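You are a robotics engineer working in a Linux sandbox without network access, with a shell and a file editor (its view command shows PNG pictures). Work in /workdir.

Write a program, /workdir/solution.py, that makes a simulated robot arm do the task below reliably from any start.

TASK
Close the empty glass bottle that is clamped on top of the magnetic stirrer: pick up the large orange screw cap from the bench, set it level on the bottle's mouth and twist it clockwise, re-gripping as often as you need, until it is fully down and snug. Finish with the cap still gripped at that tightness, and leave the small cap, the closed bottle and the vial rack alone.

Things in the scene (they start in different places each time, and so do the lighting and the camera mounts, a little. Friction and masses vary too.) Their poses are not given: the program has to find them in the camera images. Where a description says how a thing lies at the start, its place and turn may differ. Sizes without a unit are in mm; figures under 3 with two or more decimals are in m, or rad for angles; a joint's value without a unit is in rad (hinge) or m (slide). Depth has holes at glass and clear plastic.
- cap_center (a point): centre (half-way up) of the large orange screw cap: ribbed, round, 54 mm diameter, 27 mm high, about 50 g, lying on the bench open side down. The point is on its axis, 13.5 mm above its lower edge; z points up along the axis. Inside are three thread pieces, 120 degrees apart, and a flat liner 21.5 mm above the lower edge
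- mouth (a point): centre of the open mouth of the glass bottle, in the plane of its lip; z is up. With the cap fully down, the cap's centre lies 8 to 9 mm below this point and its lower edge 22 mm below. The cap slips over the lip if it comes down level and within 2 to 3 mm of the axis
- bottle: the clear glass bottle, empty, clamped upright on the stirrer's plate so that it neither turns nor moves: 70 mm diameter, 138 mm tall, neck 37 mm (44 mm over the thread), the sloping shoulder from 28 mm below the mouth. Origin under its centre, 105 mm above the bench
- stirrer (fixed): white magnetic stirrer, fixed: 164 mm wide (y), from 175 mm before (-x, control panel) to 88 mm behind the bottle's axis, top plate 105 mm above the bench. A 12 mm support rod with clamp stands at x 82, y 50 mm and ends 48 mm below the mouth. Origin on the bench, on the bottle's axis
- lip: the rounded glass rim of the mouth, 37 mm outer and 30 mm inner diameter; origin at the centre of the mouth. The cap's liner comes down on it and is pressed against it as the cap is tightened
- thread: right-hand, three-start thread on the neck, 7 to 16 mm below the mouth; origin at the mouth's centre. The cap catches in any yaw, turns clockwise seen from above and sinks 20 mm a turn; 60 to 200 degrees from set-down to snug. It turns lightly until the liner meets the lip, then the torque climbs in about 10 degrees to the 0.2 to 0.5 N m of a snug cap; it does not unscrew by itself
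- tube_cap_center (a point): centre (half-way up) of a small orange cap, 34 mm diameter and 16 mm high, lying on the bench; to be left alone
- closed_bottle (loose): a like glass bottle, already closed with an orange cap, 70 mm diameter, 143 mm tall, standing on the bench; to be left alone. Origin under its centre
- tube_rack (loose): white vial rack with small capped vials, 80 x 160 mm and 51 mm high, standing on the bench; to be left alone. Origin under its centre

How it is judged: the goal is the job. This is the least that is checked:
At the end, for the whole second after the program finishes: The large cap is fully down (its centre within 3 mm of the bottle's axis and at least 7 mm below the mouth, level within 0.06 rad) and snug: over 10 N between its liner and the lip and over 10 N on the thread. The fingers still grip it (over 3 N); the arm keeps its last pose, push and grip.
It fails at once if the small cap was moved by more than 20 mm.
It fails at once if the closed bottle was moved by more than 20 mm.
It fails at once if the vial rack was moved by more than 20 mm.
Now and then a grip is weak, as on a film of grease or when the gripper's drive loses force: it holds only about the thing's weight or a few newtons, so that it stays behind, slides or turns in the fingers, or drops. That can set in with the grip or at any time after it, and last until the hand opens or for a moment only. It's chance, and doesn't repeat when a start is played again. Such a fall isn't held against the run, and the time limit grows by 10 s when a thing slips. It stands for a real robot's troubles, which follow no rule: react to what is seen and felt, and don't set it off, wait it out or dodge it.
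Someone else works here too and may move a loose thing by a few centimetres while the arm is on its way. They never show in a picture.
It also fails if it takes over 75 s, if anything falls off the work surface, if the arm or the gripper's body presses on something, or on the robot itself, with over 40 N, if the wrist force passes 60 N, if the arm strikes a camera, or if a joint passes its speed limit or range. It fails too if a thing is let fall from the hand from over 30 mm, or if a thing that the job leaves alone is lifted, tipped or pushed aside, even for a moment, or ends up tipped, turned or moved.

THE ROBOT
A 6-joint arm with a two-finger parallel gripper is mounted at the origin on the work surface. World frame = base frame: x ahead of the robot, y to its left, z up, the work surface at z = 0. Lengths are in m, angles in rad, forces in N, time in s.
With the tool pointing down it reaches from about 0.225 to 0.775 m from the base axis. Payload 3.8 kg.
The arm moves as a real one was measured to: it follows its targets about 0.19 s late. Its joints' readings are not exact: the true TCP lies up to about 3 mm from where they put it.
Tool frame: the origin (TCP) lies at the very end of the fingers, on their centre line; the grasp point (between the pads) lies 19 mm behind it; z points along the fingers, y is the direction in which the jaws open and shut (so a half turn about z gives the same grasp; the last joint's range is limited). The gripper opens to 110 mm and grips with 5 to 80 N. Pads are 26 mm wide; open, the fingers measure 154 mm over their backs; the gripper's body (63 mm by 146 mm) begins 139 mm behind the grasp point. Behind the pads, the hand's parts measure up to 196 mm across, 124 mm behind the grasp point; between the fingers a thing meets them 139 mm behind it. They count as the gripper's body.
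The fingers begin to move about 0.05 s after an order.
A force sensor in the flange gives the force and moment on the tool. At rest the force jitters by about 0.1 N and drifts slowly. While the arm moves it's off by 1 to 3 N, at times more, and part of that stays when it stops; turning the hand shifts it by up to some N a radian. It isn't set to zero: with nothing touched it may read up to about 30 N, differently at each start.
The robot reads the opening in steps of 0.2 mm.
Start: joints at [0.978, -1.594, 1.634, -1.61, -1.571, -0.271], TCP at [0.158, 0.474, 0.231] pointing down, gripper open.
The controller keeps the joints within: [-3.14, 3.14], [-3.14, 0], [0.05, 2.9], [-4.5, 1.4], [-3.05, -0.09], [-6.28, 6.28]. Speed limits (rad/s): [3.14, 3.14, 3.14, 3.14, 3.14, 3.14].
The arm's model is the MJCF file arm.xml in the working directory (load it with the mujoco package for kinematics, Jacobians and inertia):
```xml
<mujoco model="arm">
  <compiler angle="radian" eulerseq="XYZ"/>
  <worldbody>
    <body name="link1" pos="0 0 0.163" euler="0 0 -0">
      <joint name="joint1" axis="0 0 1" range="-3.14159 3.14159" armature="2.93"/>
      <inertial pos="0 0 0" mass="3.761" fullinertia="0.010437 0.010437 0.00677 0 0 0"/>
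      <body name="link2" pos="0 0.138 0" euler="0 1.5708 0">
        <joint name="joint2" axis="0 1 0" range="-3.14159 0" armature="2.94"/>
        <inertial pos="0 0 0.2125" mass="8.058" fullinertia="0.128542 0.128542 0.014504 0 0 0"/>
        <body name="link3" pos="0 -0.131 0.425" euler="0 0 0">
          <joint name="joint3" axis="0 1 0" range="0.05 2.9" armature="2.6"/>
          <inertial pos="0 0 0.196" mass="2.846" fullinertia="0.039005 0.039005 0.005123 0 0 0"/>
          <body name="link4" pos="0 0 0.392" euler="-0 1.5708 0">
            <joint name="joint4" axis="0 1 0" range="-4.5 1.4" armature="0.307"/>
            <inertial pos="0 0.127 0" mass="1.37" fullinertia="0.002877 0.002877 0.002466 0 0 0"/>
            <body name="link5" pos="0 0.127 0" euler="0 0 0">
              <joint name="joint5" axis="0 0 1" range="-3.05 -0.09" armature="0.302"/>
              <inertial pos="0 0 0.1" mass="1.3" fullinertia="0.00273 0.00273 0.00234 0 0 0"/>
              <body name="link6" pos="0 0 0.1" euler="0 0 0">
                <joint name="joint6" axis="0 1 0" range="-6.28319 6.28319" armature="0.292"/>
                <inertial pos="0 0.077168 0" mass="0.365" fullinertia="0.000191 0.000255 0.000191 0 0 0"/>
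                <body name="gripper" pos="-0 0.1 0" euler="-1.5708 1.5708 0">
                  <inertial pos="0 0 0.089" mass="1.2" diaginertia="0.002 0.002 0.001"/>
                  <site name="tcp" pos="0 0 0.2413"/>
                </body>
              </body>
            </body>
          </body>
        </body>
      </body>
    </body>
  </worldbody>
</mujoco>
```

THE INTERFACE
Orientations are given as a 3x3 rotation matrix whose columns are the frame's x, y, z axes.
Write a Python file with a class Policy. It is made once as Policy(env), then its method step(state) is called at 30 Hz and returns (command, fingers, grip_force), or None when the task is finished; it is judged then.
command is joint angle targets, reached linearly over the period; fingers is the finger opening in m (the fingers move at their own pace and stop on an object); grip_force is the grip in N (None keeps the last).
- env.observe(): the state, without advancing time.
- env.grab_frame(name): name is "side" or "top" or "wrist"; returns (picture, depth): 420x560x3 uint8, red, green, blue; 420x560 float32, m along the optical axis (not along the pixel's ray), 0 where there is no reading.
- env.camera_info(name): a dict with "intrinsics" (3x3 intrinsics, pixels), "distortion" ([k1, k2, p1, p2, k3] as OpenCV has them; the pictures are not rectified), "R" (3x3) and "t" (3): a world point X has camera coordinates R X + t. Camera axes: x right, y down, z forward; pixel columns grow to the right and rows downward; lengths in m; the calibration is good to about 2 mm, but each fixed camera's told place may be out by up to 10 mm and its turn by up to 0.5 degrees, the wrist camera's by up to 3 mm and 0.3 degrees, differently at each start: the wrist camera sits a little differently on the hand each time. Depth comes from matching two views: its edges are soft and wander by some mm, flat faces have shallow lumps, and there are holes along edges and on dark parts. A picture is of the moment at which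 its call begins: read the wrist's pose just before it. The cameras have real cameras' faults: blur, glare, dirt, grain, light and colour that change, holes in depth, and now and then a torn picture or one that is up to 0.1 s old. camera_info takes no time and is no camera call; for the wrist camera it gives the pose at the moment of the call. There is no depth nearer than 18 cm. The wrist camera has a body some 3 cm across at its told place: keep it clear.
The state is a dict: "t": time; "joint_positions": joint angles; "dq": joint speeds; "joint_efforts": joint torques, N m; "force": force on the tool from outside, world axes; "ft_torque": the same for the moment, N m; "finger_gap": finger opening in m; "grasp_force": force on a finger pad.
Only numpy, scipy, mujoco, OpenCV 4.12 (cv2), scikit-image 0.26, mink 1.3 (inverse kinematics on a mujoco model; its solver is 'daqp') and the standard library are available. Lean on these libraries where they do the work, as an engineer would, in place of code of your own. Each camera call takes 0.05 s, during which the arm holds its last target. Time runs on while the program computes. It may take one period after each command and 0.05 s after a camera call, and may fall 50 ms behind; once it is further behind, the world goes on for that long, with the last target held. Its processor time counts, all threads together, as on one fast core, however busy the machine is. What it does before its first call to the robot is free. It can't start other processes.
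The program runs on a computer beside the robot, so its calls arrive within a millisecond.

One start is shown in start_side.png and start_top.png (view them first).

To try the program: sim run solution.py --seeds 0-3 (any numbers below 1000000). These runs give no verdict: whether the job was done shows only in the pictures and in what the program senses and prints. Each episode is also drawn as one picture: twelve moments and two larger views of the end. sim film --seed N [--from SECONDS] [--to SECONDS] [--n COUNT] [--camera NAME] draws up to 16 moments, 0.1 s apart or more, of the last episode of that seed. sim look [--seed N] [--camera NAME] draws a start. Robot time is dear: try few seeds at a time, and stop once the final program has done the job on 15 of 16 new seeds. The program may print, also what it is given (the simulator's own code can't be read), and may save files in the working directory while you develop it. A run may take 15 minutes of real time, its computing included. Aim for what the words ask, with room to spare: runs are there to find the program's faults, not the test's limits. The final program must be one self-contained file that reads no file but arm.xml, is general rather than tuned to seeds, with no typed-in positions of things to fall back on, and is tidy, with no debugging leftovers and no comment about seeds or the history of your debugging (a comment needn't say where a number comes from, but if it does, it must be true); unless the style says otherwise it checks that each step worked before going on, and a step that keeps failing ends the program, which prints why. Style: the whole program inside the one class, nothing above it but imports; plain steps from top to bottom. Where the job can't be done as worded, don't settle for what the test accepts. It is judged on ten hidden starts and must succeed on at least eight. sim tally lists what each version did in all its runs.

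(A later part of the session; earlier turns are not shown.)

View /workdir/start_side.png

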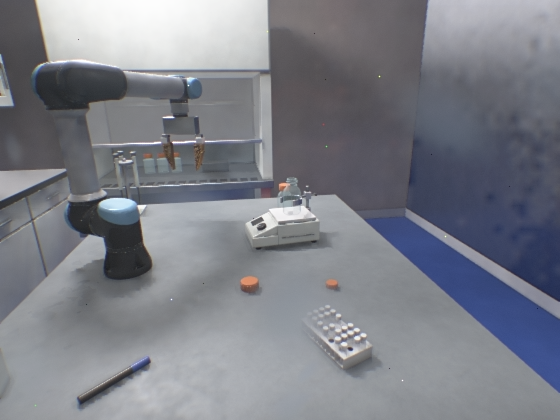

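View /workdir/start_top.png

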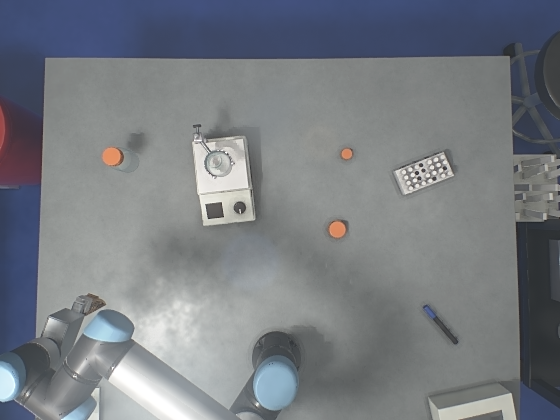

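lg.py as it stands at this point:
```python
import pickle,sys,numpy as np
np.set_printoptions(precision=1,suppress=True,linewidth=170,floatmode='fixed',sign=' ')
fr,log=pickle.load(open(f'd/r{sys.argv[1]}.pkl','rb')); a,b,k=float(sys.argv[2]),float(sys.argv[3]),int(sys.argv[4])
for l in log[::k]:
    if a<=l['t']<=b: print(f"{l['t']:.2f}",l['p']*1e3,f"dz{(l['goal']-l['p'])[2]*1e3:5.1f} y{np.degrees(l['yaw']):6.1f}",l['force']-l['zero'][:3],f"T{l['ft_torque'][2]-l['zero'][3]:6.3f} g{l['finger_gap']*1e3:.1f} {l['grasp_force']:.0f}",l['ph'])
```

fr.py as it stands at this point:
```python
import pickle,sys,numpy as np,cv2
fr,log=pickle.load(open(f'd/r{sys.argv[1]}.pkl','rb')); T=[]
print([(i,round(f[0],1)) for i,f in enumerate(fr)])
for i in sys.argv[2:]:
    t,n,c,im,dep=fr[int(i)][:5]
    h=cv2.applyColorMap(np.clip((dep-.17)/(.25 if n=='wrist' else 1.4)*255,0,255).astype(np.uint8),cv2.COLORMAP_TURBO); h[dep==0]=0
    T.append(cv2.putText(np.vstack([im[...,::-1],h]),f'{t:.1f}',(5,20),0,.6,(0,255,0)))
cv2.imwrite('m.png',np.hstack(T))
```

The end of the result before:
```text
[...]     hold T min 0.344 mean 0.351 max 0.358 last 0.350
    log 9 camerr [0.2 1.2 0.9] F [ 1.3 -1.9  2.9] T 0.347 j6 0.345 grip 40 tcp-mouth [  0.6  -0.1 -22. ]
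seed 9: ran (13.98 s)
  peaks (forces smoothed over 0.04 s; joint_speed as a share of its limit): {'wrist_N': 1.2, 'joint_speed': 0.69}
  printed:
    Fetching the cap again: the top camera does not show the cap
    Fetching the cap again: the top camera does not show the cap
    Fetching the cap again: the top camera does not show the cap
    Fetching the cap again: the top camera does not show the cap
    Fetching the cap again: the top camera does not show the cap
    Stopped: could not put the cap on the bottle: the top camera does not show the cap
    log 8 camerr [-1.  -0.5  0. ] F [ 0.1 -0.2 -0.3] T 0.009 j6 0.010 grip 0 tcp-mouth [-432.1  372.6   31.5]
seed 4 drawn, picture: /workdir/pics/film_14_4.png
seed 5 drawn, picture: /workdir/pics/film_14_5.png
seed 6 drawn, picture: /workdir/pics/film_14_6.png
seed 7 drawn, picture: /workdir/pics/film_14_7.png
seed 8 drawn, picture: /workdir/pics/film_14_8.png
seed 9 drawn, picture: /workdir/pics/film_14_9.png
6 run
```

```bash
cd /workdir; python lg.py 5 31 36 1; python lg.py 6 21 25 3; python fr.py 8 0 -1; python lg.py 7 0 22 15 | cut -c1-200
```

View /workdir/m.png

```text
31.02 [ 584.8  175.3  227.0] dz -0.3 y-247.3 [ 0.0 -0.7  2.3] T 0.355 g51.4 40 twist_cap/comply
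31.05 [ 584.8  175.3  227.0] dz -0.4 y-247.6 [-0.4 -0.5  2.2] T 0.307 g51.4 40 twist_cap/comply
31.08 [ 584.8  175.4  226.9] dz -0.3 y-247.8 [-0.3 -0.3  2.0] T 0.294 g51.4 40 twist_cap/comply
31.12 [ 584.8  175.3  226.9] dz -0.3 y-248.0 [-0.7 -0.3  2.4] T 0.332 g51.4 40 twist_cap/comply
31.15 [ 584.8  175.4  226.9] dz -0.3 y-248.3 [-0.5 -0.3  3.0] T 0.332 g51.4 40 twist_cap/comply
31.18 [ 584.8  175.4  226.9] dz -0.3 y-248.5 [-0.2 -0.3  2.7] T 0.322 g51.4 40 twist_cap/comply
31.22 [ 584.8  175.4  226.9] dz -0.3 y-248.7 [-0.4 -0.3  2.5] T 0.336 g51.4 40 twist_cap/comply
31.25 [ 584.9  175.4  226.9] dz -0.3 y-248.9 [-0.5  0.1  2.9] T 0.329 g51.4 40 twist_cap/comply
31.28 [ 584.8  175.4  226.9] dz -0.3 y-249.1 [ 0.0  0.2  2.8] T 0.298 g51.4 40 twist_cap/comply
31.32 [ 584.9  175.4  226.9] dz -0.4 y-249.4 [-0.2  0.1  2.9] T 0.302 g51.4 40 twist_cap/comply
31.35 [ 584.8  175.5  226.8] dz -0.3 y-249.6 [-0.5  0.1  3.3] T 0.331 g51.4 40 twist_cap/comply
31.38 [ 584.9  175.5  226.8] dz -0.3 y-249.8 [-0.2  0.3  3.1] T 0.312 g51.4 40 twist_cap/comply
31.42 [ 584.9  175.5  226.9] dz -0.4 y-250.0 [-0.1  0.9  2.7] T 0.256 g51.4 40 twist_cap/comply
31.45 [ 584.9  175.5  226.9] dz -0.4 y-250.3 [ 0.1  0.6  3.2] T 0.297 g51.4 40 twist_cap/comply
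31.48 [ 584.9  175.5  226.9] dz -0.4 y-250.5 [ 0.2  1.0  3.2] T 0.314 g51.4 40 twist_cap/comply
31.52 [ 584.9  175.6  226.9] dz -0.4 y-250.7 [ 0.0  0.6  3.2] T 0.267 g51.4 40 twist_cap/comply
31.55 [ 584.9  175.6  226.9] dz -0.4 y-251.0 [-0.4  0.5  3.4] T 0.314 g51.4 40 twist_cap/comply
31.58 [ 584.9  175.6  226.9] dz -0.4 y-251.2 [-0.2  0.8  3.0] T 0.331 g51.4 40 twist_cap/comply
31.62 [ 584.9  175.6  226.8] dz -0.4 y-251.5 [-0.5  1.0  2.9] T 0.293 g51.4 40 twist_cap/comply
31.65 [ 584.9  175.6  226.8] dz -0.4 y-251.7 [-0.1  0.8  3.3] T 0.338 g51.4 40 twist_cap/comply
31.68 [ 584.9  175.6  226.9] dz -0.4 y-252.0 [-0.3  1.0  3.6] T 0.342 g51.4 40 twist_cap/comply
31.72 [ 584.9  175.6  226.9] dz -0.4 y-252.3 [-0.3  1.3  3.9] T 0.362 g51.4 40 twist_cap/comply
31.75 [ 584.9  175.6  226.9] dz -0.4 y-252.5 [-0.8  1.1  3.8] T 0.324 g51.4 40 twist_cap/comply
31.78 [ 584.9  175.6  226.9] dz -0.4 y-252.8 [-1.1  0.9  3.6] T 0.369 g51.4 40 twist_cap/comply
31.82 [ 584.9  175.6  226.9] dz -0.4 y-253.0 [-0.8  1.0  4.0] T 0.364 g51.4 40 twist_cap/comply
31.85 [ 584.9  175.6  226.9] dz -0.4 y-253.3 [-1.0  0.9  4.1] T 0.388 g51.4 40 twist_cap/comply
31.88 [ 584.9  175.6  226.8] dz -0.4 y-253.5 [-1.1  1.0  3.8] T 0.426 g51.4 40 twist_cap/comply
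31.92 [ 584.9  175.6  226.8] dz -0.4 y-253.7 [-1.1  0.9  4.1] T 0.479 g51.4 40 twist_cap/comply
31.95 [ 584.8  175.6  226.8] dz -0.3 y-253.9 [-1.1  0.7  3.4] T 0.346 g51.4 40 twist_cap/comply
31.98 [ 584.8  175.6  226.9] dz -0.4 y-254.1 [-1.4  0.9  3.4] T 0.324 g51.4 40 twist_cap/comply
32.02 [ 584.8  175.6  226.8] dz -0.4 y-254.2 [-1.4  1.3  3.9] T 0.331 g51.4 40 twist_cap/comply
32.05 [ 584.8  175.6  226.8] dz -0.4 y-254.4 [-1.2  0.9  3.7] T 0.347 g51.4 40 twist_cap/comply
32.08 [ 584.8  175.6  226.8] dz -0.3 y-254.5 [-1.6  0.7  3.4] T 0.366 g51.4 40 twist_cap/comply
32.12 [ 584.8  175.6  226.8] dz -0.4 y-254.6 [-1.4  1.3  3.5] T 0.401 g51.4 40 twist_cap/comply
32.15 [ 584.8  175.6  226.8] dz -0.4 y-254.7 [-1.3  0.9  3.8] T 0.438 g51.4 40 twist_cap/comply
32.18 [ 584.8  175.6  226.8] dz -0.3 y-254.8 [-1.8  1.1  3.6] T 0.455 g51.4 40 twist_cap/comply
32.22 [ 584.8  175.6  226.8] dz -0.3 y-255.0 [-0.9  1.0  3.8] T 0.499 g51.4 40 confirm_closed/wait
32.25 [ 584.8  175.6  226.8] dz -0.4 y-255.1 [-0.8  1.2  3.8] T 0.540 g51.4 40 confirm_closed/wait
32.28 [ 584.8  175.6  226.8] dz -0.4 y-255.2 [-0.7  0.8  3.7] T 0.546 g51.4 40 confirm_closed/wait
32.32 [ 584.8  175.6  226.8] dz -0.3 y-255.3 [-1.2  0.9  3.5] T 0.536 g51.4 40 confirm_closed/wait
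32.35 [ 584.9  175.6  226.8] dz -0.3 y-255.4 [-1.3  1.1  3.2] T 0.426 g51.4 40 confirm_closed/wait
32.38 [ 584.8  175.6  226.8] dz -0.4 y-255.4 [-1.3  0.9  3.3] T 0.349 g51.4 40 confirm_closed/wait
32.42 [ 584.8  175.6  226.8] dz -0.3 y-255.5 [-1.2  0.7  3.5] T 0.306 g51.4 40 confirm_closed/wait
32.45 [ 584.8  175.7  226.8] dz -0.4 y-255.5 [-1.1  1.3  3.4] T 0.276 g51.4 40 confirm_closed/wait
32.48 [ 584.8  175.6  226.7] dz -0.3 y-255.6 [-1.2  1.0  3.5] T 0.253 g51.4 40 confirm_closed/wait
32.52 [ 584.8  175.7  226.8] dz -0.3 y-255.6 [-1.3  1.3  3.7] T 0.248 g51.4 40 confirm_closed
32.70 [ 584.9  175.6  226.8] dz -0.3 y-255.6 [-1.1  1.1  3.2] T 0.214 g51.4 40 
32.73 [ 584.8  175.6  226.7] dz -0.3 y-255.6 [-1.0  1.0  3.3] T 0.213 g51.4 40 
32.77 [ 584.8  175.6  226.8] dz -0.3 y-255.6 [-1.2  0.9  3.5] T 0.206 g51.4 40 
32.80 [ 584.9  175.6  226.8] dz -0.3 y-255.6 [-1.0  1.5  3.1] T 0.218 g51.4 40 
32.83 [ 584.8  175.7  226.8] dz -0.3 y-255.6 [-1.2  1.1  3.5] T 0.212 g51.4 40 
32.87 [ 584.8  175.7  226.8] dz -0.4 y-255.6 [-1.1  0.9  3.6] T 0.208 g51.4 40 
32.90 [ 584.8  175.7  226.8] dz -0.3 y-255.6 [-1.3  1.3  3.3] T 0.211 g51.4 40 
32.93 [ 584.8  175.7  226.8] dz -0.3 y-255.6 [-1.3  1.1  3.6] T 0.215 g51.4 40 
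32.97 [ 584.8  175.7  226.7] dz -0.3 y-255.6 [-1.1  1.1  3.5] T 0.215 g51.4 40 
33.00 [ 584.8  175.6  226.7] dz -0.3 y-255.6 [-1.5  1.3  3.2] T 0.215 g51.4 40 
33.03 [ 584.8  175.7  226.8] dz -0.3 y-255.6 [-1.4  0.9  3.5] T 0.210 g51.4 40 
33.07 [ 584.8  175.7  226.8] dz -0.3 y-255.6 [-1.1  1.1  3.6] T 0.211 g51.4 40 
33.10 [ 584.8  175.7  226.8] dz -0.3 y-255.6 [-1.4  1.2  3.5] T 0.208 g51.4 40 
33.13 [ 584.8  175.6  226.8] dz -0.3 y-255.6 [-0.9  1.2  3.6] T 0.211 g51.4 40 
33.17 [ 584.8  175.7  226.8] dz -0.3 y-255.6 [-1.1  1.1  3.2] T 0.204 g51.4 40 
33.20 [ 584.8  175.7  226.8] dz -0.3 y-255.6 [-0.9  0.6  3.6] T 0.205 g51.4 40 
33.23 [ 584.8  175.7  226.8] dz -0.3 y-255.6 [-1.5  1.3  3.5] T 0.215 g51.4 40 
33.27 [ 584.8  175.7  226.8] dz -0.3 y-255.6 [-1.0  1.2  3.2] T 0.215 g51.4 40 
33.30 [ 584.8  175.7  226.7] dz -0.3 y-255.6 [-0.8  1.3  3.3] T 0.211 g51.4 40 
33.33 [ 584.8  175.7  226.7] dz -0.3 y-255.6 [-1.2  1.3  3.4] T 0.209 g51.4 40 
33.37 [ 584.9  175.6  226.8] dz -0.4 y-255.6 [-0.8  1.1  3.2] T 0.218 g51.4 40 
33.40 [ 584.8  175.6  226.8] dz -0.3 y-255.6 [-1.1  1.0  3.4] T 0.204 g51.4 40 
33.43 [ 584.8  175.7  226.8] dz -0.3 y-255.6 [-1.2  0.9  3.5] T 0.215 g51.4 40 
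33.47 [ 584.8  175.7  226.8] dz -0.3 y-255.6 [-1.1  1.2  3.3] T 0.209 g51.4 40 
33.50 [ 584.8  175.6  226.7] dz -0.3 y-255.6 [-1.1  1.1  3.2] T 0.217 g51.4 40 
33.53 [ 584.8  175.7  226.8] dz -0.3 y-255.6 [-1.1  1.0  3.4] T 0.216 g51.4 40 
33.57 [ 584.9  175.6  226.8] dz -0.4 y-255.6 [-1.3  1.2  3.1] T 0.211 g51.4 40 
33.60 [ 584.8  175.6  226.8] dz -0.3 y-255.6 [-0.9  1.4  3.4] T 0.216 g51.4 40 
33.63 [ 584.8  175.7  226.8] dz -0.3 y-255.6 [-1.4  0.9  3.5] T 0.212 g51.4 40 
33.67 [ 584.8  175.7  226.8] dz -0.3 y-255.6 [-1.2  1.0  3.3] T 0.206 g51.4 40 
33.70 [ 584.8  175.7  226.8] dz -0.3 y-255.6 [-1.0  1.3  3.6] T 0.206 g51.4 40 
33.73 [ 584.8  175.6  226.8] dz -0.3 y-255.6 [-1.6  1.1  3.7] T 0.210 g51.4 40 
33.77 [ 584.8  175.7  226.7] dz -0.3 y-255.6 [-1.1  1.1  3.4] T 0.210 g51.4 40 
33.80 [ 584.8  175.7  226.8] dz -0.3 y-255.6 [-1.6  1.0  3.3] T 0.217 g51.4 40 
33.83 [ 584.8  175.7  226.8] dz -0.3 y-255.6 [-1.0  1.1  3.5] T 0.203 g51.4 40 
33.87 [ 584.8  175.7  226.8] dz -0.3 y-255.6 [-1.2  1.6  3.2] T 0.208 g51.4 40 
33.90 [ 584.8  175.7  226.7] dz -0.3 y-255.6 [-1.0  1.4  3.1] T 0.211 g51.4 40 
21.00 [ 563.8  109.7  258.8] dz -6.9 y -79.4 [-0.5 -0.1 -0.2] T-0.009 g49.9 40 set_cap_down/move/wait
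21.10 [ 563.7  109.5  254.8] dz -2.9 y -79.4 [ 0.5 -0.6 -0.8] T-0.003 g49.9 40 set_cap_down/move/wait
21.20 [ 563.8  109.4  253.0] dz -1.1 y -79.4 [ 0.2 -0.2 -0.8] T-0.009 g49.9 40 set_cap_down/move/wait
21.30 [ 563.8  109.3  252.3] dz -0.4 y -79.4 [ 0.3  0.1 -0.6] T-0.016 g49.9 40 set_cap_down/move/wait
21.40 [ 563.8  109.3  252.0] dz -0.1 y -79.4 [ 0.2 -0.1 -0.3] T-0.017 g50.8 22 set_cap_down/tare/wait
21.50 [ 563.8  109.3  251.9] dz -0.0 y -79.4 [-0.2 -0.0 -0.5] T-0.007 g50.0 44 set_cap_down/tare/wait
21.60 [ 563.8  109.3  251.9] dz -0.5 y -79.4 [ 0.2 -0.2  0.2] T 0.006 g49.4 40 set_cap_down/lower
21.70 [ 563.8  109.3  251.7] dz -1.2 y -79.4 [-0.3  0.1  0.2] T 0.005 g49.4 40 set_cap_down/lower
21.80 [ 563.8  109.3  251.3] dz -1.5 y -79.4 [ 0.1  0.1 -0.0] T 0.004 g49.4 40 set_cap_down/lower
21.90 [ 563.8  109.3  250.6] dz -1.6 y -79.4 [-0.1  0.4  0.2] T-0.002 g49.4 40 set_cap_down/lower
22.00 [ 563.8  109.4  249.9] dz -1.7 y -79.4 [-0.3  0.2 -0.5] T 0.002 g49.4 40 set_cap_down/lower
22.10 [ 563.8  109.3  249.0] dz -1.7 y -79.4 [-0.3  0.4 -0.3] T-0.004 g49.4 40 set_cap_down/lower
22.20 [ 563.8  109.3  248.3] dz -1.7 y -79.4 [-0.2  0.4  0.3] T-0.003 g49.4 40 set_cap_down/lower
22.30 [ 563.8  109.3  247.5] dz -1.7 y -79.4 [-0.2  0.4 -0.0] T 0.003 g49.4 40 set_cap_down/lower
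22.40 [ 563.8  109.3  246.7] dz -1.7 y -79.4 [-0.6  0.3 -0.3] T 0.002 g49.4 40 set_cap_down/lower
22.50 [ 563.8  109.3  245.9] dz -1.7 y -79.4 [-0.3  0.0 -0.5] T 0.003 g49.4 40 set_cap_down/lower
22.60 [ 563.8  109.3  245.1] dz -1.7 y -79.4 [-0.6  0.3 -0.3] T 0.002 g49.4 40 set_cap_down/lower
22.70 [ 563.8  109.3  244.3] dz -1.7 y -79.4 [-0.1  0.3 -0.4] T-0.002 g49.4 40 set_cap_down/lower
22.80 [ 563.8  109.3  243.5] dz -1.7 y -79.4 [-0.4  0.5 -0.1] T-0.004 g49.4 40 set_cap_down/lower
22.90 [ 563.8  109.3  242.7] dz -1.7 y -79.4 [-0.4  0.3 -0.1] T-0.008 g49.4 40 set_cap_down/lower
23.00 [ 563.8  109.3  241.9] dz -1.7 y -79.4 [-0.1  0.2  0.1] T 0.002 g49.4 40 set_cap_down/lower
23.10 [ 563.8  109.3  241.1] dz -1.7 y -79.4 [ 0.0 -0.1  0.2] T-0.006 g49.4 40 set_cap_down/lower
23.20 [ 563.8  109.3  240.3] dz -1.7 y -79.4 [-0.4 -0.1 -0.0] T 0.011 g49.4 40 set_cap_down/lower
23.30 [ 563.8  109.3  239.5] dz -1.7 y -79.4 [-0.5 -0.0  0.1] T 0.012 g49.4 40 set_cap_down/lower
23.40 [ 563.8  109.3  238.7] dz -1.7 y -79.4 [-0.2 -0.3 -0.2] T 0.007 g49.4 40 set_cap_down/lower
23.50 [ 563.8  109.3  237.9] dz -1.7 y -79.4 [-0.7  0.2 -0.2] T 0.009 g49.4 40 set_cap_down/lower
23.60 [ 563.8  109.3  237.1] dz -1.7 y -79.4 [-0.1 -0.2  0.3] T 0.010 g49.4 40 set_cap_down/lower
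23.70 [ 563.8  109.3  236.3] dz -1.7 y -79.4 [-0.1 -0.1 -0.1] T 0.007 g49.4 40 set_cap_down/lower
23.80 [ 563.8  109.3  235.4] dz -1.7 y -79.4 [-0.1  0.2  0.2] T 0.001 g49.4 40 set_cap_down/lower
23.90 [ 563.8  109.3  234.7] dz -1.7 y -79.4 [ 0.1 -0.2 -0.3] T 0.005 g49.4 40 set_cap_down/lower
24.00 [ 563.9  109.4  233.9] dz -1.8 y -79.4 [-0.4  0.4  2.7] T-0.006 g49.4 40 set_cap_down/lower
24.10 [ 564.0  109.3  233.7] dz  0.2 y -79.4 [-1.2 -0.1  7.4] T-0.015 g49.4 40 set_cap_down/comply
24.20 [ 564.0  109.3  233.8] dz  0.1 y -79.4 [ 0.1 -0.0  3.4] T-0.009 g49.4 40 set_cap_down/comply
24.30 [ 564.0  109.3  234.0] dz -0.1 y -79.4 [ 0.3 -0.4  2.1] T-0.011 g49.4 40 set_cap_down/comply
24.55 [ 563.9  109.3  234.0] dz -0.3 y -79.4 [ 0.3 -0.1  1.3] T 0.000 g49.4 40 twist_cap/comply
24.65 [ 563.9  109.3  234.0] dz -0.5 y -79.8 [ 0.2 -0.1  1.9] T 0.015 g49.4 40 twist_cap/comply
24.75 [ 563.9  109.3  233.9] dz -0.6 y -81.4 [ 0.1 -0.0  2.4] T 0.006 g49.4 40 twist_cap/comply
24.85 [ 563.9  109.3  233.8] dz -0.6 y -83.5 [-0.0 -0.0  2.1] T 0.013 g49.4 40 twist_cap/comply
24.95 [ 563.8  109.3  233.6] dz -0.6 y -85.9 [ 0.0 -0.1  2.5] T 0.004 g49.4 40 twist_cap/comply
[(0, 0.0), (1, 3.3), (2, 3.3), (3, 3.3), (4, 6.5), (5, 6.5), (6, 6.5), (7, 6.8), (8, 9.2), (9, 9.3), (10, 10.0), (11, 10.2), (12, 10.9), (13, 11.1), (14, 11.8), (15, 11.9), (16, 12.6)]
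0.00 [ 158.1  474.3  231.1] dz  0.8 y-108.4 [ 0.0  0.0  0.0] T 0.000 g110.5 0 measure_mouth/move
0.55 [ 158.3  474.7  271.3] dz  8.7 y-108.4 [ 0.0  0.0  0.0] T 0.000 g110.0 0 measure_mouth/move
1.05 [ 186.4  446.6  280.0] dz  0.0 y-106.4 [ 0.0  0.0  0.0] T 0.000 g110.0 0 measure_mouth/move
1.55 [ 310.7  325.2  280.1] dz -0.1 y -97.5 [ 0.0  0.0  0.0] T 0.000 g110.0 0 measure_mouth/move
2.05 [ 469.4  166.5  280.4] dz -0.4 y -86.1 [ 0.0  0.0  0.0] T 0.000 g110.0 0 measure_mouth/move
2.55 [ 573.5   59.6  280.1] dz -0.1 y -78.5 [ 0.0  0.0  0.0] T 0.000 g110.0 0 measure_mouth/move
3.05 [ 587.9   44.6  280.0] dz -0.0 y -77.4 [ 0.0  0.0  0.0] T 0.000 g110.0 0 measure_mouth/move/wait
3.70 [ 588.1   47.8  280.0] dz  0.0 y -80.8 [ 0.0  0.0  0.0] T 0.000 g110.0 0 measure_mouth/move
4.20 [ 589.5   77.4  280.0] dz -0.0 y-110.9 [ 0.0  0.0  0.0] T 0.000 g110.0 0 measure_mouth/move
4.70 [ 591.9  129.3  280.0] dz -0.0 y-163.6 [ 0.0  0.0  0.0] T 0.000 g110.0 0 measure_mouth/move
5.20 [ 594.3  182.8  280.0] dz -0.0 y-217.9 [ 0.0  0.0  0.0] T 0.000 g110.0 0 measure_mouth/move
5.70 [ 595.8  216.2  280.0] dz  0.0 y-251.9 [ 0.0  0.0  0.0] T 0.000 g110.0 0 measure_mouth/move
6.20 [ 596.0  221.6  280.0] dz  0.0 y-257.4 [ 0.0  0.0  0.0] T 0.000 g110.0 0 measure_mouth/move/wait
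6.90 [ 596.8  218.7  280.0] dz  0.0 y-257.7 [ 0.1  1.5 -0.1] T 0.007 g78.1 0 pick_cap/move
7.40 [ 636.8   88.5  280.1] dz -0.1 y-268.8 [-0.4  0.6  0.1] T 0.003 g78.0 0 pick_cap/move
7.90 [691.0 -98.1 280.1] dz -0.1 y-284.7 [ 0.8 -0.1 -0.0] T 0.000 g78.0 0 pick_cap/move
8.40 [ 699.1 -129.3  279.9] dz  0.1 y-287.3 [-0.3  0.8 -0.2] T 0.008 g78.0 0 pick_cap/move/wait
8.95 [ 688.3 -153.2  280.0] dz  0.0 y-287.2 [ 0.9  1.6  0.2] T 0.010 g78.0 0 pick_cap/move
9.45 [ 664.8 -203.7  273.4] dz-41.8 y-287.1 [ 0.0  0.0  1.9] T 0.008 g78.0 0 pick_cap/approach/move
9.95 [ 665.4 -205.1  127.9] dz-52.9 y-287.1 [-0.5 -0.9 -1.1] T 0.006 g78.0 0 pick_cap/approach/move
10.45 [ 664.1 -204.4   72.3] dz -0.6 y-287.1 [-0.7  0.0 -0.1] T 0.007 g78.0 0 pick_cap/approach/move/wait
11.15 [ 663.9 -204.3   87.5] dz 56.1 y-287.1 [-0.0  0.1 -1.8] T 0.001 g78.0 0 pick_cap/move
11.65 [ 665.7 -205.2  243.2] dz 36.8 y-287.1 [ 0.2  0.2  0.9] T 0.002 g78.0 0 pick_cap/move
12.15 [ 678.4 -180.9  279.8] dz  0.2 y-287.1 [-1.0 -0.8  0.1] T 0.010 g78.0 0 pick_cap/move
12.65 [ 707.9 -130.2  279.9] dz  0.1 y-287.1 [ 0.1  0.6  0.1] T-0.006 g78.0 0 pick_cap/move/wait
13.20 [ 705.1 -135.0  279.9] dz  0.1 y-287.1 [ 1.0  2.1 -0.0] T 0.007 g78.0 0 pick_cap/move
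13.70 [ 666.3 -201.4  279.9] dz-12.5 y-287.2 [-0.7  0.3  0.1] T 0.013 g78.0 0 pick_cap/approach/move
14.20 [ 665.8 -205.4  176.7] dz-72.9 y-287.1 [-0.4 -0.6  0.4] T 0.010 g78.0 0 pick_cap/approach/move
14.70 [ 664.2 -204.6   78.3] dz -2.1 y-287.1 [-0.5  0.3 -0.5] T 0.001 g78.0 0 pick_cap/approach/move/wait
15.40 [ 664.2 -204.7   74.5] dz-21.7 y-287.1 [-0.1 -0.4  1.2] T 0.002 g78.0 0 pick_cap/approach/move
15.90 [ 661.6 -204.3   36.4] dz -1.0 y-287.1 [-0.2 -0.0  0.1] T-0.003 g78.0 0 pick_cap/approach/move/wait
16.60 [ 661.6 -204.3   35.3] dz -0.8 y-287.1 [-0.0  0.0 -0.0] T-0.005 g78.0 0 pick_cap/lower
17.10 [ 661.6 -204.3   27.3] dz -5.3 y-287.1 [-0.0 -0.0 -0.2] T 0.004 g78.0 0 pick_cap/lower
17.60 [ 661.6 -204.4   14.9] dz -5.4 y-287.1 [ 0.5 -0.3  0.0] T 0.012 g78.0 0 pick_cap/lower
18.10 [ 661.5 -204.3    6.5] dz -0.2 y-287.1 [ 0.0 -0.2 -0.0] T 0.005 g78.0 0 pick_cap/lower
18.60 [ 661.5 -204.4    6.3] dz  0.0 y-287.1 [ 0.1 -0.0  0.2] T 0.003 g51.4 40 pick_cap/grip/wait
19.10 [ 661.2 -204.1   16.6] dz 49.7 y-287.1 [ 0.6 -0.2 -2.7] T 0.007 g51.4 40 carry_cap/move
19.60 [ 663.7 -205.4  185.6] dz 74.9 y-287.1 [-0.3 -1.0  0.2] T 0.002 g51.4 40 carry_cap/move
20.10 [ 661.3 -202.1  278.3] dz  1.7 y-285.6 [ 0.3 -0.2 -1.1] T 0.006 g51.4 40 carry_cap/move
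20.60 [ 654.1 -165.4  279.9] dz  0.1 y-262.9 [ 0.5 -1.0 -0.6] T-0.001 g51.4 40 carry_cap/move
21.10 [639.7 -90.0 280.0] dz  0.0 y-216.2 [-0.1 -0.4 -0.3] T 0.006 g51.4 40 carry_cap/move
21.60 [ 622.0    1.7  280.0] dz  0.0 y-159.3 [-0.2 -1.4 -0.1] T-0.001 g51.4 40 carry_cap/move
```

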